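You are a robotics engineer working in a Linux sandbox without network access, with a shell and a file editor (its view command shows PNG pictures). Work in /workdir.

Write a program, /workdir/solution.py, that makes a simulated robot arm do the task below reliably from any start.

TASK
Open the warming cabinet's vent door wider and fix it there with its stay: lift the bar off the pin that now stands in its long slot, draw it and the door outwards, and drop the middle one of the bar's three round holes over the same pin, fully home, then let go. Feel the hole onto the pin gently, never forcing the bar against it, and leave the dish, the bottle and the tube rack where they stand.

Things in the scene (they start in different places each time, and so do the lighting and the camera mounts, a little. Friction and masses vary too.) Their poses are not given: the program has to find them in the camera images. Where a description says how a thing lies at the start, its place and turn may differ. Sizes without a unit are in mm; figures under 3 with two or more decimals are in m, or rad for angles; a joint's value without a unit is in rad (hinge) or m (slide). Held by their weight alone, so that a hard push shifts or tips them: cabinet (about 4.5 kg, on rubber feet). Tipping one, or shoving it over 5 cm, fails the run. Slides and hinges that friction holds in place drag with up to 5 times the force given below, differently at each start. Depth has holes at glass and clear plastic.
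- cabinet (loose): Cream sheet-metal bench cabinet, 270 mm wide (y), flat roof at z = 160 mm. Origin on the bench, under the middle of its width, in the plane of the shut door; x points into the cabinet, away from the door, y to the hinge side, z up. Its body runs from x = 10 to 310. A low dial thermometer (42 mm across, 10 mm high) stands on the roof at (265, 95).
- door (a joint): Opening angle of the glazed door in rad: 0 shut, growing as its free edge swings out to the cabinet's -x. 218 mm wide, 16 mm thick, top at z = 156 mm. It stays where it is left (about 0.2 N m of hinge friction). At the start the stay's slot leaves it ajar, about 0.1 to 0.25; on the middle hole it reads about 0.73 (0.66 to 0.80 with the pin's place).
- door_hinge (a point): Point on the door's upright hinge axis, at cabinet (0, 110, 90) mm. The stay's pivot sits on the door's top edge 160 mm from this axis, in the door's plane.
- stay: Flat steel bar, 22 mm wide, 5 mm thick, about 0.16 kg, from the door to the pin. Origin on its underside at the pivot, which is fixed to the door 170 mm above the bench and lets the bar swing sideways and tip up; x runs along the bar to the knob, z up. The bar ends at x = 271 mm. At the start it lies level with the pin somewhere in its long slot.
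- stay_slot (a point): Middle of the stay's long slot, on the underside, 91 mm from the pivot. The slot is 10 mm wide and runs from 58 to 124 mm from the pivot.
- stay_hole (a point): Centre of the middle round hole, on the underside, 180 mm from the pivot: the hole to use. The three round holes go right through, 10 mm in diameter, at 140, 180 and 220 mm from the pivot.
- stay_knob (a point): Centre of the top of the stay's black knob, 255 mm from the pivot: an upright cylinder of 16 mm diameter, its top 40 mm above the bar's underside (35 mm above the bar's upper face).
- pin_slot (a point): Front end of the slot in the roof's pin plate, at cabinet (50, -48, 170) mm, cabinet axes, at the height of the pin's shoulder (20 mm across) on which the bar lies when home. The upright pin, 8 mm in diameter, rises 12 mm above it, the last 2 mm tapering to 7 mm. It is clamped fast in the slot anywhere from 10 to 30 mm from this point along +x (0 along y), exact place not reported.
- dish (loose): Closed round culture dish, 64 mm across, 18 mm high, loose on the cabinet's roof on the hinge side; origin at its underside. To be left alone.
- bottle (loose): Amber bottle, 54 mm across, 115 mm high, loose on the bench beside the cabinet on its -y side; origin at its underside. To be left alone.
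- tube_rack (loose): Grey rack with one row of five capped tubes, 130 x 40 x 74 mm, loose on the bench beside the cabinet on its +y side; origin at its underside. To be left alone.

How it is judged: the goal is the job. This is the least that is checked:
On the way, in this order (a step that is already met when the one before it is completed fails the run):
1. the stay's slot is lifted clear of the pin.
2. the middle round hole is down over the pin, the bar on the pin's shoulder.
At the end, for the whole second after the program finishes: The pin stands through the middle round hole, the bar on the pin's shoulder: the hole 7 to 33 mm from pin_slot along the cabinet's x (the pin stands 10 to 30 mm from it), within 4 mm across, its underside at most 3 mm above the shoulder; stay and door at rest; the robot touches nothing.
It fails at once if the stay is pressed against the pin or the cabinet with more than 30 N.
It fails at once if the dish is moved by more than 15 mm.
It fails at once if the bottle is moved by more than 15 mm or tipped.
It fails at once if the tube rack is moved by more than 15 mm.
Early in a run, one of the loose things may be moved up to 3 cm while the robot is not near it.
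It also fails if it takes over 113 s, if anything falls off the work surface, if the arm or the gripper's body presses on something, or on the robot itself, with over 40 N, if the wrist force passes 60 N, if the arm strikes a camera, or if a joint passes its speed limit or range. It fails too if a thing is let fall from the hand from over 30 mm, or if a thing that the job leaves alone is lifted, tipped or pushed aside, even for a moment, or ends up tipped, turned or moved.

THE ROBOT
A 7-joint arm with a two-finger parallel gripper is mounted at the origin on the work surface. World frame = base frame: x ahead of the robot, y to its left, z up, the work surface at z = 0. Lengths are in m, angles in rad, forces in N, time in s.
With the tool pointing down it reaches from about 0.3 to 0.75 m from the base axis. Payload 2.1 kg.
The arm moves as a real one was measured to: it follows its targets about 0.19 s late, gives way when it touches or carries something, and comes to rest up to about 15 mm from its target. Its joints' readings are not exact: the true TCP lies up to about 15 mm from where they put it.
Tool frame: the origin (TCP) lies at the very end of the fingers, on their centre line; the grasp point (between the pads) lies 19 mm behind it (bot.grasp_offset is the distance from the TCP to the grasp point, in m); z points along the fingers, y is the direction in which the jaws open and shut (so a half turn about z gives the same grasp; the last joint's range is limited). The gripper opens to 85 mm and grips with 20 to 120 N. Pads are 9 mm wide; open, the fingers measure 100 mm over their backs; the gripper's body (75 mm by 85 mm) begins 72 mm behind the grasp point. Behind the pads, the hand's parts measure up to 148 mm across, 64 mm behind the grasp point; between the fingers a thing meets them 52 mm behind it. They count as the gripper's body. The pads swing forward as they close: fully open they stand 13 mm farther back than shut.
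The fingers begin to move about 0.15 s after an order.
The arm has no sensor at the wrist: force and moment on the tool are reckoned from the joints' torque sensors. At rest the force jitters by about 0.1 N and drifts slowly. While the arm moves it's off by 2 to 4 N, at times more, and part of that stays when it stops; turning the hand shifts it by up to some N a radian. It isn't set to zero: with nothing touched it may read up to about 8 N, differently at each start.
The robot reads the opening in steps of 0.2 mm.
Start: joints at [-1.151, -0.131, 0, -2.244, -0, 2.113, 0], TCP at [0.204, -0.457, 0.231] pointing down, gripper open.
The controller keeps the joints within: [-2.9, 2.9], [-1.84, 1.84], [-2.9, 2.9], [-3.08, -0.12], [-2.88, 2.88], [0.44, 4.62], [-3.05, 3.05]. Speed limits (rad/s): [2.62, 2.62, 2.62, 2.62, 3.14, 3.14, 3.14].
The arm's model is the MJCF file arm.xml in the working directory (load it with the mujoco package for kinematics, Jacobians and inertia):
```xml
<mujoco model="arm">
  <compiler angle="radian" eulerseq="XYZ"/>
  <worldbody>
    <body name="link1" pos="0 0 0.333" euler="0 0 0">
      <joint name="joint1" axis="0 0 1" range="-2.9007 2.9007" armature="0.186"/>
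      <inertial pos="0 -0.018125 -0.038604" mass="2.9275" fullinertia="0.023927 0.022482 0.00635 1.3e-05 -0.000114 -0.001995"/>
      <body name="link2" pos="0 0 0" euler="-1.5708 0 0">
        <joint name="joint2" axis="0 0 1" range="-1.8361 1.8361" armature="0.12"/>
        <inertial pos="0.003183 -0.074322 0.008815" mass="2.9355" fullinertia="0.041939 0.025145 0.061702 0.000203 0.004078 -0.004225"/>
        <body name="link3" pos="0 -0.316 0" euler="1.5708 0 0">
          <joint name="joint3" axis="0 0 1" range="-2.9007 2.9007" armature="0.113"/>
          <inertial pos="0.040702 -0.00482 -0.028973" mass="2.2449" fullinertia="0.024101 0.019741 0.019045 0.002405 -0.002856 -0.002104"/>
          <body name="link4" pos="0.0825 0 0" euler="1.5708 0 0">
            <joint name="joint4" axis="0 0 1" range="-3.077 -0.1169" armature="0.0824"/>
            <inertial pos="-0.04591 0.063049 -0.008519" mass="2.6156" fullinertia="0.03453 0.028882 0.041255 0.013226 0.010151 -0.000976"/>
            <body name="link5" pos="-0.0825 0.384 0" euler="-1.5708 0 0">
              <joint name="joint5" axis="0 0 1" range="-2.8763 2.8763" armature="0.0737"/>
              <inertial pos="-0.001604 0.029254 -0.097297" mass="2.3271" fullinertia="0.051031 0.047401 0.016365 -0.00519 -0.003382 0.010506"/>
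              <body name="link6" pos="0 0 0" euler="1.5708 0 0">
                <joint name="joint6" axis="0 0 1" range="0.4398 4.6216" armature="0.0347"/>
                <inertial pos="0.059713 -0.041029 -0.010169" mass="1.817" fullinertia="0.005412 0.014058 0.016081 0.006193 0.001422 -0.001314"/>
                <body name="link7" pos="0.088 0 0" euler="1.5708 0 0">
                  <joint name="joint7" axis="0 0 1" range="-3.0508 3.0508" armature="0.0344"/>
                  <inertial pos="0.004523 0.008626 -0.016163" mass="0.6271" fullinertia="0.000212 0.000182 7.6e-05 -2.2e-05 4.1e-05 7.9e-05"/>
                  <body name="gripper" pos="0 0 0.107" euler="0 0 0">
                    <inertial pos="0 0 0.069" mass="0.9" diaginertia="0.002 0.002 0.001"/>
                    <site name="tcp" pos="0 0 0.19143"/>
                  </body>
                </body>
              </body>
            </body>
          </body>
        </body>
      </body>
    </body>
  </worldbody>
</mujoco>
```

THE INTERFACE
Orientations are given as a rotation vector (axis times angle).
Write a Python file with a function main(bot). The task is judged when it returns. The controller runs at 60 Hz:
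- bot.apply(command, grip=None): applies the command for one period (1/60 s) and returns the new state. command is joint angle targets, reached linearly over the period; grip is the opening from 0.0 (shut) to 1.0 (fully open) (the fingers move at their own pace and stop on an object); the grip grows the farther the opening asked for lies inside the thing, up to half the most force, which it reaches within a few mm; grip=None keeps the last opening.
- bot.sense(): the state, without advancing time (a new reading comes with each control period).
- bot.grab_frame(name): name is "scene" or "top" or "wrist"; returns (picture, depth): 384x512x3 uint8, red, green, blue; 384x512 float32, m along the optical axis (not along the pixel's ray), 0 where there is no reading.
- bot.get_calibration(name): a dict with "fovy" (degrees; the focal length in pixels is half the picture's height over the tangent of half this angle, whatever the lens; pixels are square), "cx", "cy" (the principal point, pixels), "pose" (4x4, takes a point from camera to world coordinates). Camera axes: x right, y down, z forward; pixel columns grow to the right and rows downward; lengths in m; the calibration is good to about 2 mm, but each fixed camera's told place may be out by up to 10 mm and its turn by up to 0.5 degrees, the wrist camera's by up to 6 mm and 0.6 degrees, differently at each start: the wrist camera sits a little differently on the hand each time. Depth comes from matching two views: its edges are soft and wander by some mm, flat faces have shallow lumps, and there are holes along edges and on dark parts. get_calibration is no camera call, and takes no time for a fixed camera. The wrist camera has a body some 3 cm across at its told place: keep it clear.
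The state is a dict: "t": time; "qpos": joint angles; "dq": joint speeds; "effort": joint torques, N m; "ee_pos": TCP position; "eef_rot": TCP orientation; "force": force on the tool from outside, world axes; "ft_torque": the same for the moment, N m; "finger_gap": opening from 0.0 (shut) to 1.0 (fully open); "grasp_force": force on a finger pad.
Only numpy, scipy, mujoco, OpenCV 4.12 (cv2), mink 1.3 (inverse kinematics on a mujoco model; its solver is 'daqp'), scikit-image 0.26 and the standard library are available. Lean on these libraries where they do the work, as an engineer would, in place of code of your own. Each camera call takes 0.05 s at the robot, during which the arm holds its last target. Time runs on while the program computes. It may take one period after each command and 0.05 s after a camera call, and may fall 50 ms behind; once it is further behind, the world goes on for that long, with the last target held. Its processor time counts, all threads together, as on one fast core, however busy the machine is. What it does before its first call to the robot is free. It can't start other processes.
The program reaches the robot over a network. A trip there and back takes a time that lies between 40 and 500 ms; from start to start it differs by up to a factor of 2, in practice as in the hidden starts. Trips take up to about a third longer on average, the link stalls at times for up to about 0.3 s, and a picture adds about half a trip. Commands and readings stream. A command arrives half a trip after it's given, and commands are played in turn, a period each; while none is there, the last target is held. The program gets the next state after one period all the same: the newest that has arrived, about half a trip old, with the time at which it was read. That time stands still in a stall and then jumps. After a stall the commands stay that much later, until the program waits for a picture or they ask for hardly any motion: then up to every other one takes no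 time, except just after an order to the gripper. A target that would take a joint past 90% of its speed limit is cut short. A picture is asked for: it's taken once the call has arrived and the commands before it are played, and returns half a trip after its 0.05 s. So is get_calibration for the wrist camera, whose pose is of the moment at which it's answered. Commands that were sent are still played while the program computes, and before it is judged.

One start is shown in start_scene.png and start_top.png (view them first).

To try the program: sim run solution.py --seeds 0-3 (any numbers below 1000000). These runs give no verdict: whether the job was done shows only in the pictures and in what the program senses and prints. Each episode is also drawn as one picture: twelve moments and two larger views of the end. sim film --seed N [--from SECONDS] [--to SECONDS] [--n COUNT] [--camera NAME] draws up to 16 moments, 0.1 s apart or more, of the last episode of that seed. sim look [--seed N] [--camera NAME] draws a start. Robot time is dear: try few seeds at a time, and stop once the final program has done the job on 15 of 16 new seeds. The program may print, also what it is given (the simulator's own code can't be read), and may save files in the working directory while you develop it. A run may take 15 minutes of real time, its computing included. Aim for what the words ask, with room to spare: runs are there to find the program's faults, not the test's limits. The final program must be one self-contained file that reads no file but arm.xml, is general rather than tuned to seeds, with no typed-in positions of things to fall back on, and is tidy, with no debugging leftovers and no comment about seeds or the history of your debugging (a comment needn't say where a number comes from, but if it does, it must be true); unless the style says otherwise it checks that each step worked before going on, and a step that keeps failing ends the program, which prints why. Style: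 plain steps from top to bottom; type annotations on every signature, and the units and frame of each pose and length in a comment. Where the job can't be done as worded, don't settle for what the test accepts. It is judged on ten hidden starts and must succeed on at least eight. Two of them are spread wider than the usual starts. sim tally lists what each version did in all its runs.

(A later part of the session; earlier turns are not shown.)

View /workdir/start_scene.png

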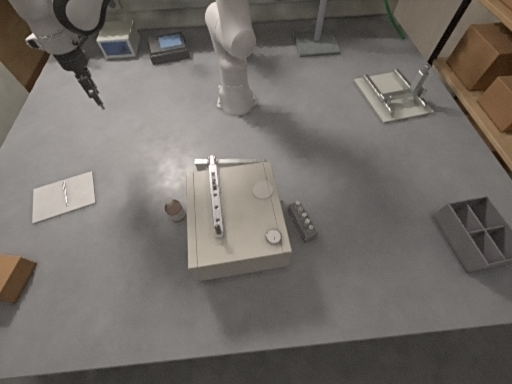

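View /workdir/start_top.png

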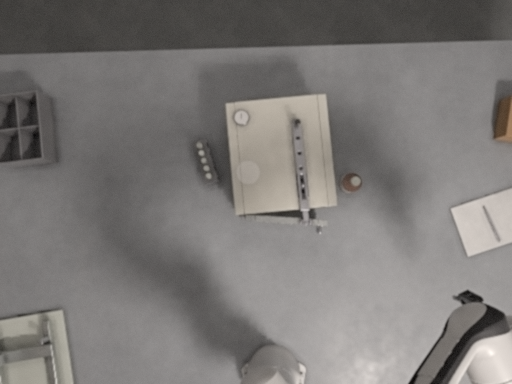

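```bash
cd /workdir; cat > solution.py <<'E'
"""Open the warming cabinet's door wider and fix it on the middle hole of its stay.

The arm takes the stay by its knob, with the wrist camera over the bar. It lifts the bar off the
pin, draws it out, lines the middle hole up with the pin by sight, and then slides the bar lightly
over the top of the pin until the hole drops on.

Lengths are in m, angles in rad, forces in N and times in s. A pose is a 4x4 matrix that takes
points from a thing's own frame to the frame named in its comment. The frames are:
  world    the robot's base, as the joints' readings give it
  tool     origin at the TCP, z along the fingers, y across the jaws
  camera   x right, y down, z forward
  cabinet  origin on the bench in the shut door's plane, x inwards, y to the hinge side, z up
  stay     origin on the bar's underside at the pivot, x along the bar, z up
"""
from collections import deque
from dataclasses import dataclass, replace
from typing import Any, Callable

import cv2
import mink
import mujoco
import numpy as np
from scipy.ndimage import gaussian_filter1d
from scipy.optimize import least_squares
from scipy.spatial.transform import Rotation

Array = np.ndarray

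# The cabinet, in m, cabinet frame.
ROOF_Z = 0.160
ROOF_FRONT_X, ROOF_BACK_X, ROOF_HALF_WIDTH = 0.010, 0.310, 0.135
HINGE_XY = np.array([0.0, 0.110])
PIVOT_RADIUS = 0.160  # from the hinge axis to the stay's pivot
SHOULDER_Z = 0.170  # also the height of the stay's pivot
PIN_TOP_Z = 0.182
PIN_Y = -0.048
PIN_X_RANGE = (0.060, 0.080)

# The stay, in m, stay frame.
BAR_HALF_WIDTH, BAR_THICKNESS = 0.011, 0.005
SLOT_X_RANGE = (0.058, 0.124)
HOLES_X, HOLE_RADIUS = (0.140, 0.180, 0.220), 0.005
MIDDLE_HOLE = np.array([HOLES_X[1], 0.0, 0.0])
KNOB_X, KNOB_DIAMETER = 0.255, 0.016
TCP_ON_KNOB = np.array([KNOB_X, 0.0, 0.014])
TCP_OVER_KNOB = np.array([KNOB_X, 0.0, 0.062])

# The gripper, in m, tool frame.
FULL_OPENING, PAD_WIDTH = 0.085, 0.009
APPROACH_OPENING = 0.045

# The TCP's places for a first and a closer look at the roof, in m, cabinet frame.
SURVEY_FAR = np.array([0.150, PIN_Y, 0.330])
SURVEY_NEAR = np.array([0.150, PIN_Y, 0.260])

# The middle hole's way onto the pin, in m, cabinet axes.
CARRY_CLEARANCE = 0.007  # of the bar over the pin while it is drawn
HOVER_CLEARANCE = 0.003  # the same while it is lined up
DRAW_SHORT = 0.012  # the draw stops this far before the pin
SLIDE_REACH = 0.004  # the slide starts this far before the pin and ends as far past it
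FEEL_PRELOAD = 0.004  # aiming this far below the pin's top makes the soft arm press a few N
CAUGHT_DEPTH = 0.002  # this far below the pin's top, the hole is on the pin
SEAT_PRELOAD = 0.003  # aimed below the shoulder
HOME_GAP = 0.0015  # the most that the bar may be seen above the shoulder when it is home
SIDE_STEPS = (0.0, 0.0012, -0.0012, 0.0)  # across the slide, one for each try
SLIDE_SPEED = 0.002  # m/s

# The arm's control.
RATE = 60  # Hz
SERVO_LAG = 0.19  # s
TRIM_GAIN = 1.1  # 1/s, of the integrator that takes out the arm's sag and its give under load
TRIM_LIMIT = np.array([0.04] * 3 + [0.06] * 3)  # m and rad, world axes
DITHER = np.array([0.006, -0.008, 0.005, 0.008, 0.018, 0.014, 0.028])  # rad, for each joint
DITHER_STEPS = 8  # control periods in a cycle
FORCE_LIMIT = 17.0  # N at the tool
# The components of the pose that the integrator works on: x, y, z and three turns, world axes.
TRIM_ALL = np.array([1, 1, 1, 1, 1, 1])
TRIM_PLACE = np.array([1, 1, 1, 0, 0, 0])
TRIM_LEVEL = np.array([1, 1, 0, 0, 0, 0])
TRIM_NONE = np.zeros(6)
TRIES = 3


class StepFailed(Exception):
    """A step did not do what it should; the message says why."""


# ---------------------------------------------------------------- geometry

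def make_pose(place: Array, yaw: float = 0.0, tip: float = 0.0) -> Array:
    """The pose at `place` (m), turned by `yaw` about z, its x axis tipped up by `tip` (rad)."""
    pose = np.eye(4)
    pose[:3, :3] = Rotation.from_euler("ZY", [yaw, -tip]).as_matrix()
    pose[:3, 3] = place
    return pose


def to_parent(pose: Array, points: Array) -> Array:
    """Points (m) taken from the pose's own frame to its parent frame."""
    return points @ pose[:3, :3].T + pose[:3, 3]


def to_local(pose: Array, points: Array) -> Array:
    """Points (m) taken from the pose's parent frame to its own frame."""
    return (points - pose[:3, 3]) @ pose[:3, :3]


def pose_difference(goal: Array, start: Array) -> Array:
    """The shift (m) and rotation vector (rad) from one pose to another, in their parent's axes."""
    turn = Rotation.from_matrix(goal[:3, :3] @ start[:3, :3].T).as_rotvec()
    return np.concatenate([goal[:3, 3] - start[:3, 3], turn])


def displaced(pose: Array, change: Array) -> Array:
    """The pose moved by a shift (m) and rotation vector (rad) in its parent's axes."""
    result = pose.copy()
    result[:3, :3] = Rotation.from_rotvec(change[3:]).as_matrix() @ pose[:3, :3]
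    result[:3, 3] += change[:3]
    return result


def tool_pose(thing: Array, place: Array) -> Array:
    """The tool's pose (world) pointing down at `place` (m, thing's frame) on `thing` (world)."""
    return thing @ make_pose(place) @ np.diag([1.0, -1.0, -1.0, 1.0])


def pivot_at(door: float) -> Array:
    """The stay's pivot (m, cabinet frame) with the door open by `door` (rad)."""
    return np.append(HINGE_XY - PIVOT_RADIUS * np.array([np.sin(door), np.cos(door)]), SHOULDER_Z)


def stay_towards(door: float, point: Array) -> Array:
    """The stay's pose (cabinet) at a door angle (rad), aimed at `point` (m, cabinet frame)."""
    pivot = pivot_at(door)
    x, y, z = point - pivot
    return make_pose(pivot, np.arctan2(y, x), np.arctan2(z, np.hypot(x, y)))


def stay_with_hole_at(hole: Array) -> Array:
    """The stay's pose (cabinet) that puts the middle hole at `hole` (m, cabinet frame)."""
    x, y = hole[:2] - HINGE_XY
    span = np.hypot(x, y)
    reach_squared = MIDDLE_HOLE[0] ** 2 - (hole[2] - SHOULDER_Z) ** 2
    at_hinge = np.arccos((span**2 + PIVOT_RADIUS**2 - reach_squared) / (2 * span * PIVOT_RADIUS))
    return stay_towards(at_hinge - np.arctan2(x, -y), hole)


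def edge(start: tuple[float, float], end: tuple[float, float], spacing: float) -> Array:
    """Rows of x, y (m) and the unit normal's x, y along a straight edge."""
    x, y = np.subtract(end, start)
    length = np.hypot(x, y)
    points = np.linspace(start, end, int(length / spacing) + 1)
    return np.hstack([points, np.tile([y / length, -x / length], (len(points), 1))])


def roof_outline() -> Array:
    """The roof's four edges without the corners, as rows like those of `edge` (cabinet frame)."""
    front, back, side, gap = ROOF_FRONT_X, ROOF_BACK_X, ROOF_HALF_WIDTH, 0.008
    return np.vstack([edge((front + gap, y), (back - gap, y), 0.004) for y in (-side, side)]
                     + [edge((x, gap - side), (x, side - gap), 0.004) for x in (front, back)])


def bar_outline() -> Array:
    """The bar's sides and round holes, as rows like those of `edge` (stay frame)."""
    angles = np.linspace(0, 2 * np.pi, 24, endpoint=False)
    ring = np.column_stack([np.cos(angles), np.sin(angles)])
    sides = [edge((0.110, y), (0.236, y), 0.002) for y in (-BAR_HALF_WIDTH, BAR_HALF_WIDTH)]
    return np.vstack(sides + [np.hstack([ring * HOLE_RADIUS + [x, 0], ring]) for x in HOLES_X])


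# ---------------------------------------------------------------- seeing

@dataclass
class View:
    """One picture with its depth and its camera."""

    colour: Array  # red, green, blue
    depth: Array  # m along the optical axis, 0 where there is no reading
    focal: float  # pixels
    centre: Array  # the principal point, pixels
    pose: Array  # camera to world

    def cloud(self, frame: Array) -> Array:
        """Each pixel's point (m) in `frame` (a pose in the world); NaN where there is none."""
        rows, columns = np.indices(self.depth.shape)
        rays = np.dstack([(columns - self.centre[0]) / self.focal,
                          (rows - self.centre[1]) / self.focal, np.ones(self.depth.shape)])
        depth = np.where(self.depth > 0, self.depth, np.nan)
        return to_parent(np.linalg.inv(frame) @ self.pose, rays * depth[..., None])

    def sample(self, image: Array, points: Array) -> Array:
        """The image's values where a 2D array of points (m, world) is seen; NaN outside it."""
        seen = to_local(self.pose, points)
        pixels = (seen[..., :2] / seen[..., 2:] * self.focal + self.centre).astype(np.float32)
        return cv2.remap(image.astype(np.float32), pixels, None, cv2.INTER_LINEAR,
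                         borderMode=cv2.BORDER_CONSTANT, borderValue=(np.nan,) * 4)


def take_view(bot: Any, camera: str, lens: dict[str, Any]) -> View:
    """A picture from the named camera, whose calibration is `lens`."""
    colour, depth = bot.grab_frame(camera)
    focal = depth.shape[0] / 2 / np.tan(np.radians(lens["fovy"]) / 2)
    return View(colour, depth, focal, np.array([lens["cx"], lens["cy"]]), np.array(lens["pose"]))


def fit_face(points: Array, terms: Array, bands: tuple[float, ...], name: str) -> Array:
    """Weights of `terms` that give the height (m) of most points, fitted in narrowing bands (m)."""
    heights = points[:, 2]
    fitted = np.median(heights) if len(heights) else 0.0
    for band in bands:
        near = np.abs(heights - fitted) < band
        if near.sum() < 300:
            raise StepFailed(f"the {name} is not where it was looked for")
        weights = np.linalg.lstsq(terms[near], heights[near], rcond=None)[0]
        fitted = terms @ weights
    return weights


def match_outline(view: View, image: Array, pose: Array, outline: Array, height: float,
                  reach: float, name: str, free_size: bool = False) -> tuple[Array, float]:
    """Slide and turn `pose` (world) in its xy plane until the outline lies on the image's edges.

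    The outline lies at `height` (m) in the pose's frame, and edges are sought within `reach` (m)
    of it. Returns the new pose (world) and how large the outline appears, 1 being its true size.
    """
    places, normals = outline[:, :2], outline[:, 2:]
    offsets = np.linspace(-reach, reach, 81)
    lines = places[:, None] + offsets[:, None] * normals[:, None]
    lines = to_parent(pose, np.dstack([lines, np.full(lines.shape[:2], height)]))
    profiles = np.atleast_3d(view.sample(image, lines))
    blur = max(1.0, 0.0004 / (offsets[1] - offsets[0]))
    slopes = np.linalg.norm(gaussian_filter1d(profiles, blur, axis=1, order=1, mode="nearest"),
                            axis=2)

    # Pass over whatever is hidden behind something that stands well above the outline.
    nearest = cv2.erode(np.where(view.depth > 0, view.depth, 9.0).astype(np.float32),
                        np.ones((9, 9), np.uint8))
    clear = view.sample(nearest, lines) > to_local(view.pose, lines)[..., 2] - 0.025
    slopes = np.nan_to_num(slopes) * clear
    peaks = slopes.argmax(axis=1)
    found = (peaks > 0) & (peaks < len(offsets) - 1) & (slopes.max(axis=1) > 1e-3)

    levers = places - places.mean(axis=0)
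    effects = np.column_stack([normals, normals[:, 1] * levers[:, 0] - normals[:, 0] * levers[:, 1],
                               (normals * levers).sum(axis=1) * free_size])[found]
    misses, scatter = offsets[peaks[found]], max(0.0004, reach / 12)
    firmness = np.array([0.1, 0.1, 0.01, 0.03])  # keeps unseen directions where they are
    fit = least_squares(lambda p: np.concatenate([effects @ p - misses, firmness * p]) / scatter,
                        np.zeros(4), loss="cauchy", x_scale=0.01)
    if np.sum(np.abs(fit.fun[:-4]) < 2) < len(outline) / 4:
        raise StepFailed(f"the {name}'s outline was not found")
    x, y, yaw, growth = fit.x
    middle = np.append(places.mean(axis=0), 0.0)
    change = make_pose(middle + [x, y, 0.0], yaw) @ make_pose(-middle * (1 + growth))
    return pose @ change, 1 + growth


def largest_patch(mask: Array, thinnest: int) -> Array:
    """The mask's largest patch, without the parts that are thinner than `thinnest` (pixels)."""
    mask = cv2.morphologyEx(mask.astype(np.uint8), cv2.MORPH_CLOSE, np.ones((3, 3), np.uint8))
    disc = cv2.getStructuringElement(cv2.MORPH_ELLIPSE, (thinnest, thinnest))
    count, labels, stats, _ = cv2.connectedComponentsWithStats(
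        cv2.morphologyEx(mask, cv2.MORPH_OPEN, disc))
    if count < 2:
        raise StepFailed("the cabinet's roof is not in the picture")
    return labels == 1 + stats[1:, cv2.CC_STAT_AREA].argmax()


def find_cabinet(view: View) -> Array:
    """The cabinet's rough pose (world) from a picture of the whole bench."""
    cloud = view.cloud(np.eye(4))
    roof = largest_patch(np.abs(cloud[..., 2] - ROOF_Z - 0.01) < 0.05, 13)
    points = cloud[roof & (view.depth > 0)]
    middle, sides, angle = cv2.minAreaRect(points[:, :2].astype(np.float32))
    if not 0.22 < min(sides) <= max(sides) < 0.40:
        raise StepFailed("nothing of the cabinet's size stands on the bench")

    # Of the rectangle's four turns, the right one has the stay where the roof is seen raised.
    level = np.median(points[:, 2])
    raised = points[points[:, 2] > level + 0.009]
    to_origin = make_pose(np.array([-(ROOF_FRONT_X + ROOF_BACK_X) / 2, 0.0, -ROOF_Z]))
    turns = [make_pose(np.append(middle, level), np.radians(angle) + quarter * np.pi / 2)
             @ to_origin for quarter in range(4)]
    counts = [np.all(np.abs(to_local(turn, raised)[:, :2] - [0.11, PIN_Y]) < [0.13, 0.025],
                     axis=1).sum() for turn in turns]
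    return turns[int(np.argmax(counts))]


def fit_cabinet(view: View, cabinet: Array, rough: bool) -> tuple[Array, View]:
    """The cabinet's pose (world) from a guess at it, which may be some cm out if `rough`.

    Also returns the view with its depth scaled so that the roof has its true size.
    """
    points = view.cloud(cabinet)[::3, ::3].reshape(-1, 3)
    middle = np.array([(ROOF_FRONT_X + ROOF_BACK_X) / 2, 0.0, ROOF_Z])
    points = points[np.all(np.abs(points - middle) < [0.14, 0.125, 0.04], axis=1)]
    terms = np.column_stack([points[:, :2], np.ones(len(points))])
    along, across, level = fit_face(points, terms, (0.008, 0.004, 0.002, 0.0015), "roof")
    lean = displaced(make_pose(np.array([0.0, 0.0, level])), np.array([0, 0, 0, across, -along, 0]))
    cabinet = cabinet @ lean @ make_pose(np.array([0.0, 0.0, -ROOF_Z]))

    if rough:
        heights = view.cloud(cabinet)[..., 2] - ROOF_Z
        roof = largest_patch((heights > -0.0025) & (heights < 0.02), 35)
        hull = cv2.convexHull(cv2.findNonZero(roof.astype(np.uint8)))
        filled = cv2.fillConvexPoly(np.zeros(roof.shape, np.uint8), hull, 1)
        for reach in (0.07, 0.02):
            cabinet, _ = match_outline(view, filled, cabinet, roof_outline(), ROOF_Z, reach, "roof")
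    for reach in (0.008, 0.003):
        cabinet, size = match_outline(view, view.colour, cabinet, roof_outline(), ROOF_Z, reach,
                                      "roof", free_size=True)
        corner = to_parent(cabinet, np.array([0.0, 0.0, ROOF_Z])) - view.pose[:3, 3]
        cabinet = displaced(cabinet, np.append(corner / size - corner, np.zeros(3)))
        view = replace(view, depth=view.depth / size)
    return cabinet, view


def find_pin(view: View, cabinet: Array) -> Array:
    """The middle of the pin's top (m, cabinet frame), which must stand out of the bar."""
    points = view.cloud(cabinet).reshape(-1, 3)
    middle = [np.mean(PIN_X_RANGE), PIN_Y, PIN_TOP_Z]
    top = points[np.all(np.abs(points - middle) < [0.017, 0.007, 0.003], axis=1)]
    if len(top) < 8 or top[:, :2].std(axis=0).max() > 0.004:
        raise StepFailed("the pin is not seen standing through the bar")
    return np.append(top[:, :2].mean(axis=0), PIN_TOP_Z)


def find_stay(view: View, cabinet: Array, pin: Array) -> Array:
    """The rough pose (cabinet) of the stay lying level on the pin (m, cabinet frame)."""
    heights = view.cloud(cabinet)[..., 2]
    solid = np.abs(heights - SHOULDER_Z - BAR_THICKNESS) < 0.004
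    along = np.arange(0.040, 0.240, 0.001)
    is_open = (along > SLOT_X_RANGE[0]) & (along < SLOT_X_RANGE[1])
    is_open |= np.abs(along[:, None] - HOLES_X).min(axis=1) < HOLE_RADIUS
    centre_line = np.column_stack([along, 0 * along, np.full(len(along), BAR_THICKNESS)])
    stays = [stay_towards(door, np.append(pin[:2], SHOULDER_Z)) for door in np.arange(0, 1, 0.005)]
    seen = view.sample(solid, np.array([to_parent(cabinet @ stay, centre_line) for stay in stays]))
    return stays[int(np.nansum((seen - 0.5) * np.where(is_open, -1, 1), axis=1).argmax())]


def fit_stay(view: View, cabinet: Array, stay: Array) -> Array:
    """The stay's pose (cabinet) from a guess at it that is good to some mm."""
    pose = cabinet @ stay
    points = view.cloud(pose).reshape(-1, 3)
    points = points[np.all(np.abs(points - [0.18, 0.0, BAR_THICKNESS]) < [0.055, 0.009, 0.012],
                           axis=1)]
    terms = np.column_stack([points[:, 0], np.ones(len(points))])
    slope, level = fit_face(points, terms, (0.004, 0.002, 0.0012), "bar")
    pose = pose @ make_pose(np.array([0.0, 0.0, level - BAR_THICKNESS]), tip=slope)

    solid = cv2.medianBlur((view.cloud(pose)[..., 2] > -0.001).astype(np.uint8), 3)
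    for image, reach in ((solid, 0.007), (solid, 0.003), (view.colour, 0.0015)):
        pose, _ = match_outline(view, image, pose, bar_outline(), BAR_THICKNESS, reach, "bar")
    return np.linalg.inv(cabinet) @ pose


def find_fingertips(view: View, tool: Array) -> Array:
    """Where the tip of the shut fingers is seen (m, tool frame), `tool` being in the world."""
    points = view.cloud(tool).reshape(-1, 3)
    points = points[np.all(np.abs(points - [0.0, 0.0, -0.015]) < [0.02, 0.025, 0.03], axis=1)]
    tips = points[(points[:, 2] > -0.016) & (points[:, 2] < -0.007)]
    if len(tips) < 20:
        raise StepFailed("the wrist camera does not see the fingertips")
    face_x = np.percentile(tips[:, 0], 35)
    face = points[(np.abs(points[:, 0] - face_x) < 0.0015) & (points[:, 2] > -0.020)]
    return np.array([face_x + PAD_WIDTH / 2, np.mean(np.percentile(face[:, 1], [10, 90])),
                     np.percentile(face[:, 2], 99)])


# ---------------------------------------------------------------- moving

class Arm:
    """Leads the tool along paths in the world frame, and takes pictures from the wrist.

    The joints stick, and the arm sags and gives under load. A small dither keeps the joints free,
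    and an integrator (the trim) shifts the command until the readings agree with the target.
    """

    def __init__(self, bot: Any) -> None:
        model = mujoco.MjModel.from_xml_path("arm.xml")
        self.joints = mink.Configuration(model)
        self.reach_task = mink.FrameTask("tcp", "site", position_cost=1.0, orientation_cost=0.5)
        self.elbow_task = mink.PostureTask(model, cost=np.array([0, 0, 0.05, 0, 0, 0, 0]))
        self.elbow_task.set_target(np.zeros(model.nq))
        self.limits = [mink.ConfigurationLimit(model, min_distance_from_limits=0.02)]

        self.bot = bot
        self.state = start = bot.sense()
        self.joints.update(start["qpos"])
        self.target = self.pose()  # tool to world
        self.trim = np.zeros(6)  # m and rad, world axes
        self.forces = deque([start["force"]], maxlen=DITHER_STEPS)  # N, world axes
        self.free_force: Array | None = None  # what they read with nothing touched
        self.grip = 0.0  # 0 shut, 1 fully open
        self.steps = 0

        # The readings fall behind the commands by half a trip over the network.
        lags = []
        for step in range(1, 37):
            self.state = bot.apply(start["qpos"], self.grip)
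            lags.append(step / RATE - (self.state["t"] - start["t"]))
        delay = SERVO_LAG + 2 * np.clip(min(lags[-15:]), 0.02, 0.25)  # s, target to reading
        self.past_targets = deque([self.target], maxlen=round(delay * RATE))

        self.lens = bot.get_calibration("wrist")
        self.mount = np.linalg.inv(self.pose()) @ self.lens["pose"]  # camera to tool

    def pose(self) -> Array:
        """The tool's pose (world) by the latest reading."""
        return displaced(np.eye(4), np.concatenate([self.state["ee_pos"], self.state["eef_rot"]]))

    def load(self) -> Array:
        """The force on the tool (N, world axes) since `watch_force`, smoothed over the dither."""
        if self.free_force is None:
            return np.zeros(3)
        return np.mean(self.forces, axis=0) - self.free_force

    def watch_force(self) -> None:
        """Take the present force as zero, and from now on stop if it grows too large."""
        self.free_force = np.mean(self.forces, axis=0)

    def step(self, target: Array, trim: Array) -> None:
        """Aim the tool at `target` (world) for one period, integrating the components in `trim`."""
        self.target = target
        self.past_targets.append(target)
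        error = pose_difference(self.past_targets[0], self.pose())
        self.trim = np.clip(self.trim + trim * error * TRIM_GAIN / RATE, -TRIM_LIMIT, TRIM_LIMIT)
        self.reach_task.set_target(mink.SE3.from_matrix(displaced(target, self.trim)))
        for _ in range(2):
            change = mink.solve_ik(self.joints, [self.reach_task, self.elbow_task], 1.0, "daqp",
                                   damping=1e-4, limits=self.limits)
            self.joints.integrate_inplace(change, 1.0)
        self.steps += 1
        dither = DITHER * np.sin(2 * np.pi * self.steps / DITHER_STEPS)
        self.state = self.bot.apply(self.joints.q + dither, self.grip)
        self.forces.append(self.state["force"])
        if np.linalg.norm(self.load()) > FORCE_LIMIT:
            self.give_way()
            raise StepFailed(f"the tool met more than {FORCE_LIMIT:.0f} N")

    def give_way(self) -> None:
        """Stop pushing: make the place where the arm is its target."""
        self.joints.update(self.state["qpos"])
        self.target, self.trim = self.pose(), np.zeros(6)
        self.past_targets.clear()
        self.hold(1.0)

    def hold(self, seconds: float) -> None:
        """Keep the joints' targets, without dither."""
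        for _ in range(round(seconds * RATE)):
            self.state = self.bot.apply(self.joints.q, self.grip)
            self.forces.append(self.state["force"])

    def follow(self, path: Callable[[float], Array], seconds: float, trim: Array) -> None:
        """Go smoothly along `path`, which gives the tool's pose (world) for shares from 0 to 1."""
        gap = pose_difference(self.target, path(0.0))
        for time in np.linspace(0, 1, round(seconds * RATE) + 1)[1:]:
            share = time * time * (3 - 2 * time)
            self.step(displaced(path(share), gap * (1 - share)), trim)

    def move(self, goal: Array, seconds: float, trim: Array) -> None:
        """Go straight to the tool pose `goal` (world)."""
        self.follow(lambda share: goal, seconds, trim)

    def wait(self, seconds: float, trim: Array) -> None:
        """Stay on the target until it has shown in the readings, and for `seconds` more."""
        for _ in range(self.past_targets.maxlen + round(seconds * RATE)):
            self.step(self.target, trim)

    def settle(self, tolerance: float, seconds: float, trim: Array) -> float:
        """Wait up to `seconds` for the TCP to rest within `tolerance` (m); returns its miss (m)."""
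        misses = deque([np.inf], maxlen=RATE // 3)
        for _ in range(round(seconds * RATE)):
            self.step(self.target, trim)
            misses.append(np.linalg.norm(self.target[:3, 3] - self.state["ee_pos"]))
            if max(misses) < tolerance:
                break
        return float(misses[-1])

    def look(self) -> View:
        """Bring the dither to rest and take a picture with the wrist camera."""
        while self.steps % DITHER_STEPS:
            self.step(self.target, TRIM_NONE)
        self.hold(0.2)
        view = take_view(self.bot, "wrist", self.lens)
        self.state = self.bot.sense()
        return replace(view, pose=self.pose() @ self.mount)


@dataclass
class Scene:
    """What is known of the cabinet and its stay."""

    cabinet: Array  # cabinet to world
    stay: Array  # stay to cabinet
    pin: Array  # the middle of its top, m, cabinet frame
    tcp: Array  # where the TCP holds the knob, m, stay frame

    def hole(self) -> Array:
        """The middle hole's centre on the bar's underside when last seen (m, cabinet frame)."""
        return to_parent(self.stay, MIDDLE_HOLE)

    def tool_for(self, hole: Array) -> Array:
        """The tool's pose (world) that brings the middle hole to `hole` (m, cabinet frame)."""
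        return tool_pose(self.cabinet @ stay_with_hole_at(hole), self.tcp)

    def hole_for(self, tool: Array) -> Array:
        """Where the middle hole is (m, cabinet frame) with the tool at a pose (world)."""
        hole = self.hole()
        for _ in range(4):
            miss = (tool - self.tool_for(hole))[:3, 3] @ self.cabinet[:3, :3]
            hole = hole + miss * [1.0, MIDDLE_HOLE[0] / KNOB_X, MIDDLE_HOLE[0] / KNOB_X]
        return hole


def carry(arm: Arm, scene: Scene, goal: Array, seconds: float, trim: Array) -> None:
    """Lead the held stay so that its middle hole goes straight to `goal` (m, cabinet frame)."""
    start = scene.hole_for(arm.target)
    arm.follow(lambda share: scene.tool_for(start + share * (goal - start)), seconds, trim)


def look_at_held_stay(arm: Arm, scene: Scene) -> View:
    """Bring the scene up to date from a picture of the stay in the hand."""
    view = arm.look()
    guess = stay_with_hole_at(scene.hole_for(arm.pose()))
    scene.cabinet, view = fit_cabinet(view, scene.cabinet, rough=False)
    scene.stay = fit_stay(view, scene.cabinet, guess)
    scene.tcp = to_local(scene.cabinet @ stay_with_hole_at(scene.hole()), arm.pose()[:3, 3])
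    return view


# ---------------------------------------------------------------- the steps

def survey(arm: Arm) -> Scene:
    """Find the cabinet from overhead, then measure it, the pin and the stay from the wrist."""
    cabinet = find_cabinet(take_view(arm.bot, "top", arm.bot.get_calibration("top")))
    arm.grip = 0.0
    raised = arm.target.copy()
    raised[2, 3] = SURVEY_FAR[2]
    arm.move(raised, 0.8, TRIM_NONE)
    arm.move(tool_pose(cabinet, SURVEY_FAR), 2.6, TRIM_NONE)
    arm.wait(0.2, TRIM_ALL)
    cabinet, view = fit_cabinet(arm.look(), cabinet, rough=True)

    # The fingers are the one thing whose true place on the hand is known: correct the mount by them.
    arm.mount[:3, 3] -= find_fingertips(view, arm.pose())
    arm.grip = APPROACH_OPENING / FULL_OPENING
    arm.move(tool_pose(cabinet, SURVEY_NEAR), 1.2, TRIM_ALL)
    arm.wait(0.2, TRIM_ALL)
    arm.watch_force()
    cabinet, view = fit_cabinet(arm.look(), cabinet, rough=True)
    pin = find_pin(view, cabinet)
    return Scene(cabinet, fit_stay(view, cabinet, find_stay(view, cabinet, pin)), pin, TCP_ON_KNOB)


def grasp_knob(arm: Arm, scene: Scene) -> None:
    """Take the knob between the pads, with the wrist camera over the bar."""
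    arm.move(tool_pose(scene.cabinet @ scene.stay, TCP_OVER_KNOB), 1.4, TRIM_ALL)
    arm.settle(0.002, 2.5, TRIM_ALL)
    scene.cabinet, view = fit_cabinet(arm.look(), scene.cabinet, rough=False)
    scene.stay = fit_stay(view, scene.cabinet, scene.stay)
    arm.move(tool_pose(scene.cabinet @ scene.stay, TCP_ON_KNOB), 1.8, TRIM_ALL)
    if arm.settle(0.0008, 3.5, TRIM_ALL) > 0.003:
        raise StepFailed("the fingers did not get down beside the knob")
    arm.grip = 0.0
    arm.wait(0.7, TRIM_NONE)
    check_grasp(arm)
    look_at_held_stay(arm, scene)
    if abs(scene.tcp[0] - KNOB_X) > 0.7 * PAD_WIDTH / 2:
        raise StepFailed("the knob is at the edge of the pads")


def check_grasp(arm: Arm) -> None:
    """Make sure that the fingers are shut on something as thick as the knob."""
    opening = arm.state["finger_gap"] * FULL_OPENING  # m
    if abs(opening - KNOB_DIAMETER) > 0.004:
        raise StepFailed(f"the knob is not in the hand: the fingers are {opening * 1e3:.0f} mm apart")


def let_go(arm: Arm) -> None:
    """Open the fingers and rise clear of the knob."""
    arm.grip = APPROACH_OPENING / FULL_OPENING
    arm.wait(0.5, TRIM_NONE)
    if arm.state["finger_gap"] * FULL_OPENING < 2 * KNOB_DIAMETER:
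        raise StepFailed("the fingers did not open")
    rise = TCP_OVER_KNOB - TCP_ON_KNOB
    arm.move(displaced(arm.target, np.append(rise, np.zeros(3))), 1.2, TRIM_NONE)


def find_and_grasp(arm: Arm) -> Scene:
    """Survey the cabinet and grasp the knob, starting afresh if either goes wrong."""
    for _ in range(TRIES):
        try:
            scene = survey(arm)
            grasp_knob(arm, scene)
            return scene
        except StepFailed as failure:
            print(f"No hold on the knob: {failure}.")
            let_go(arm)
    raise StepFailed(f"the knob was not grasped in {TRIES} tries")


def lift_off_pin(arm: Arm, scene: Scene) -> None:
    """Tip the bar up about its pivot until its slot is clear of the pin."""
    pin_along = to_local(scene.stay, scene.pin)[0]  # m, stay frame
    tip = np.arctan2(PIN_TOP_Z + CARRY_CLEARANCE - SHOULDER_Z, pin_along)
    lifted = to_parent(scene.stay @ make_pose(np.zeros(3), tip=tip), MIDDLE_HOLE)
    for _ in range(TRIES):
        carry(arm, scene, lifted, 2.5, TRIM_PLACE)
        arm.settle(0.003, 2.0, TRIM_PLACE)
        check_grasp(arm)
        look_at_held_stay(arm, scene)
        clearance = -to_local(stay_with_hole_at(scene.hole()), scene.pin)[2]  # m
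        if clearance > CARRY_CLEARANCE / 2:
            print(f"Lifted the bar {clearance * 1e3:.1f} mm clear of the pin.")
            return
    raise StepFailed("the bar did not come clear of the pin")


def line_up(arm: Arm, scene: Scene, aim: Array) -> None:
    """Bring the middle hole to just short of `aim` (m, cabinet frame) and just above it.

    The last of the way is always outwards, so that the door's friction is already taken up.
    """
    short = aim + [DRAW_SHORT, 0.0, CARRY_CLEARANCE]
    carry(arm, scene, short, 1.5 + np.linalg.norm(short - scene.hole()) / 0.025, TRIM_PLACE)
    arm.settle(0.002, 4.0, TRIM_PLACE)
    check_grasp(arm)
    look_at_held_stay(arm, scene)
    start = aim + [SLIDE_REACH, 0.0, HOVER_CLEARANCE]
    for _ in range(TRIES):
        carry(arm, scene, start, 1.5, TRIM_PLACE)
        arm.settle(0.0006, 3.0, TRIM_PLACE)
        look_at_held_stay(arm, scene)
        miss = scene.hole() - start  # m, cabinet axes
        print(f"Lined up to {np.round(miss * 1e3, 1)} mm.")
        if np.all(np.abs(miss) < [0.003, 0.0006, 0.001]):
            return
    raise StepFailed("the hole could not be lined up with the pin")


def feel_for_pin(arm: Arm, scene: Scene, aim: Array) -> bool:
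    """Rest the bar lightly on the pin and slide its hole over `aim` (m, cabinet frame).

    Returns whether the bar sank, which it can only do where the hole is on the pin.
    """
    start = aim + [SLIDE_REACH, 0.0, -FEEL_PRELOAD]
    carry(arm, scene, start, 1.5, TRIM_LEVEL)
    for travel in np.arange(0.0, 3 * SLIDE_REACH, SLIDE_SPEED / RATE):
        arm.step(scene.tool_for(start - [travel, 0.0, 0.0]), TRIM_LEVEL)
        hole = scene.hole_for(arm.pose())
        if hole[2] < PIN_TOP_Z - CAUGHT_DEPTH:
            return True
        if hole[0] < aim[0] - SLIDE_REACH:
            break
    return False


def seat(arm: Arm, scene: Scene, slack_trim: Array) -> bool:
    """Stop pulling, lower the caught bar to the shoulder, and return whether it is seen there.

    `slack_trim` is the arm's trim (m and rad, world axes) with no pull on the knob.
    """
    caught = scene.hole_for(arm.pose())
    arm.target = displaced(arm.target, arm.trim - slack_trim)
    arm.trim = slack_trim.copy()
    for depth in np.linspace(caught[2], SHOULDER_Z - SEAT_PRELOAD, 4)[1:]:
        carry(arm, scene, np.append(caught[:2], depth), 0.6, TRIM_NONE)
        arm.wait(0.0, TRIM_NONE)
        if scene.hole_for(arm.pose())[2] > depth + FEEL_PRELOAD + CAUGHT_DEPTH:
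            break
    arm.wait(0.3, TRIM_NONE)
    look_at_held_stay(arm, scene)
    return is_home(scene)


def is_home(scene: Scene) -> bool:
    """Whether the middle hole was last seen round the pin, with the bar on the shoulder."""
    hole = scene.hole()
    return bool(np.linalg.norm(hole[:2] - scene.pin[:2]) < 0.003 and hole[2] < SHOULDER_Z + HOME_GAP)


def drop_on_pin(arm: Arm, scene: Scene, slack_trim: Array) -> None:
    """Draw the bar out and feel its middle hole onto the pin, a little to the side if it misses."""
    for side_step in SIDE_STEPS:
        aim = np.array([scene.pin[0], PIN_Y + side_step, PIN_TOP_Z])  # m, cabinet frame
        line_up(arm, scene, aim)
        if feel_for_pin(arm, scene, aim) and seat(arm, scene, slack_trim):
            return
        print("The hole did not go home on the pin; lifting the bar again.")
        above = np.append(scene.hole_for(arm.pose())[:2], PIN_TOP_Z + CARRY_CLEARANCE)
        carry(arm, scene, above, 1.2, TRIM_NONE)
        if arm.settle(0.003, 3.0, TRIM_PLACE) > CARRY_CLEARANCE:
            raise StepFailed("the bar could not be lifted off the pin again")
    raise StepFailed(f"the hole did not go home on the pin in {len(SIDE_STEPS)} tries")


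def confirm(arm: Arm, scene: Scene) -> None:
    """Look at the stay left alone, and make sure that the pin stands through its middle hole."""
    arm.move(tool_pose(scene.cabinet, SURVEY_NEAR), 1.2, TRIM_NONE)
    arm.wait(0.2, TRIM_NONE)
    scene.cabinet, view = fit_cabinet(arm.look(), scene.cabinet, rough=False)
    scene.pin = find_pin(view, scene.cabinet)
    scene.stay = fit_stay(view, scene.cabinet, scene.stay)
    if not is_home(scene):
        raise StepFailed("the bar is not home after letting go")
    miss = scene.hole() - np.append(scene.pin[:2], SHOULDER_Z)  # m, cabinet axes
    print(f"Done: the middle hole is {np.round(miss * 1e3, 1)} mm from the foot of the pin.")


def main(bot: Any) -> None:
    """Do the job, or print why it was given up."""
    arm = Arm(bot)
    try:
        scene = find_and_grasp(arm)
        slack_trim = arm.trim.copy()  # m and rad, world axes
        lift_off_pin(arm, scene)
        drop_on_pin(arm, scene, slack_trim)
        let_go(arm)
        confirm(arm, scene)
    except StepFailed as failure:
        print(f"Stopped: {failure}.")
E
cat > dev/off.py <<'E'
import pickle,glob,sys,time;sys.path.insert(0,'.')
from solution import *
import solution as S
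np.set_printoptions(precision=2,suppress=True,linewidth=160)
def V(im,d,c):return View(im,d,192/np.tan(np.radians(c['fovy']/2)),np.array([c['cx'],c['cy']]),c['pose'])
D0=pickle.load(open(glob.glob('data/p0*')[0],'rb'));print(find_cabinet(V(*D0['top'][0],D0['top'][1])))
D=pickle.load(open(sorted(glob.glob('data/p1*'))[-1],'rb'))
cab=find_cabinet(V(*D['top']));print(cab)
mo=S.match_outline
def w(*a,**k):
    r=mo(*a,**k)
    if a[6]=='bar':print('     ',a[5],to_local(cab,to_parent(r[0],MIDDLE_HOLE))*1e3)
    return r
S.match_outline=w
for k,(im,d,c,s) in enumerate(D['shots']):
    t=time.process_time()
    if k==0:
        for e in ([.04,.02,.05],[-.04,.02,-.05],[.0,-.045,.1]):print(fit_cabinet(V(im,d,c),cab@make_pose(np.array([e[0],e[1],.01]),e[2]),True)[0][:3,3]*1e3)
    cab,v=fit_cabinet(V(im,d,c),cab,k<2)
    pin=find_pin(v,cab)
    if k<2:st=find_stay(v,cab,pin)
    st=fit_stay(v,cab,st)
    print(cab[:3,3]*1e3,'scale',1e3*v.depth.max()/d.max(),'pin',pin*1e3,'hole',to_parent(st,MIDDLE_HOLE)*1e3,'piv',st[:3,3]*1e3,np.linalg.norm(st[:2,3]-HINGE_XY)*1e3,time.process_time()-t)
    if k>=5:print('tips',find_fingertips(v,displaced(np.eye(4),np.r_[s['ee_pos'],s['eef_rot']]))*1e3)
E
OMP_NUM_THREADS=1 python dev/off.py
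```

```text
[[ 0.96 -0.27  0.    0.43]
 [ 0.27  0.96  0.    0.06]
 [ 0.    0.    1.   -0.  ]
 [ 0.    0.    0.    1.  ]]
[[ 0.97  0.22  0.    0.45]
 [-0.22  0.97  0.   -0.14]
 [ 0.    0.    1.    0.01]
 [ 0.    0.    0.    1.  ]]
[ 458.16 -141.04    0.51]
[ 458.21 -141.03    0.43]
[ 458.22 -140.94    0.43]
      0.007 [152.35 -50.97 169.96]
      0.003 [152.12 -51.   169.96]
      0.0015 [152.28 -50.72 169.96]
[ 458.2  -141.      0.47] scale 1008.508304620611 pin [ 74.55 -48.18 182.  ] hole [152.28 -50.72 169.96] piv [-27.7  -47.97 170.52] 160.38339226173366 0.23808363000000005
      0.007 [152.69 -51.35 170.08]
      0.003 [152.67 -51.38 170.08]
      0.0015 [152.91 -51.11 170.08]
[ 457.52 -139.35   -0.24] scale 1012.0814008192579 pin [ 75.   -48.53 182.  ] hole [152.91 -51.11 170.08] piv [-27.06 -47.83 170.21] 160.13375335874207 0.09708697299999991
      0.007 [151.41 -51.23 170.16]
      0.003 [151.58 -51.23 170.16]
      0.0015 [151.28 -51.06 170.16]
[ 458.76 -139.14   -0.83] scale 1011.7367115091934 pin [ 73.88 -48.27 182.  ] hole [151.28 -51.06 170.16] piv [-28.7  -48.3  170.17] 160.88156871618406 0.06003246700000009
      0.007 [151.32 -51.24 170.17]
      0.003 [151.31 -51.24 170.17]
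      0.0015 [151.38 -51.03 170.17]
[ 458.55 -139.08   -0.94] scale 1012.330500146486 pin [ 73.58 -48.54 182.  ] hole [151.38 -51.03 170.17] piv [-28.6  -48.26 170.15] 160.82406981336092 0.059069237
      0.007 [151.28 -51.26 170.11]
      0.003 [151.23 -51.26 170.11]
      0.0015 [151.35 -51.06 170.11]
[ 458.57 -139.1    -0.96] scale 1012.2991582139888 pin [ 73.81 -48.13 182.  ] hole [151.35 -51.06 170.11] piv [-28.63 -48.3  170.25] 160.8669894820816 0.05753601799999997
      0.007 [151.41 -51.26 170.16]
      0.003 [151.38 -51.25 170.16]
      0.0015 [151.35 -51.08 170.16]
[ 458.53 -139.09   -0.91] scale 1012.2625386483262 pin [ 73.77 -48.33 182.  ] hole [151.35 -51.08 170.16] piv [-28.62 -48.25 170.24] 160.81505776565797 0.0598987769999999
tips [ 3.81  0.13 -0.09]
      0.007 [151.64 -51.21 170.15]
      0.003 [151.7  -51.19 170.15]
      0.0015 [151.47 -51.14 170.15]
[ 458.49 -138.87   -0.92] scale 1012.3056489529758 pin [ 74.15 -48.53 182.  ] hole [151.47 -51.14 170.15] piv [-28.51 -48.52 170.23] 161.06006851872937 0.058706807999999944
tips [ 3.89 -0.    1.14]
```

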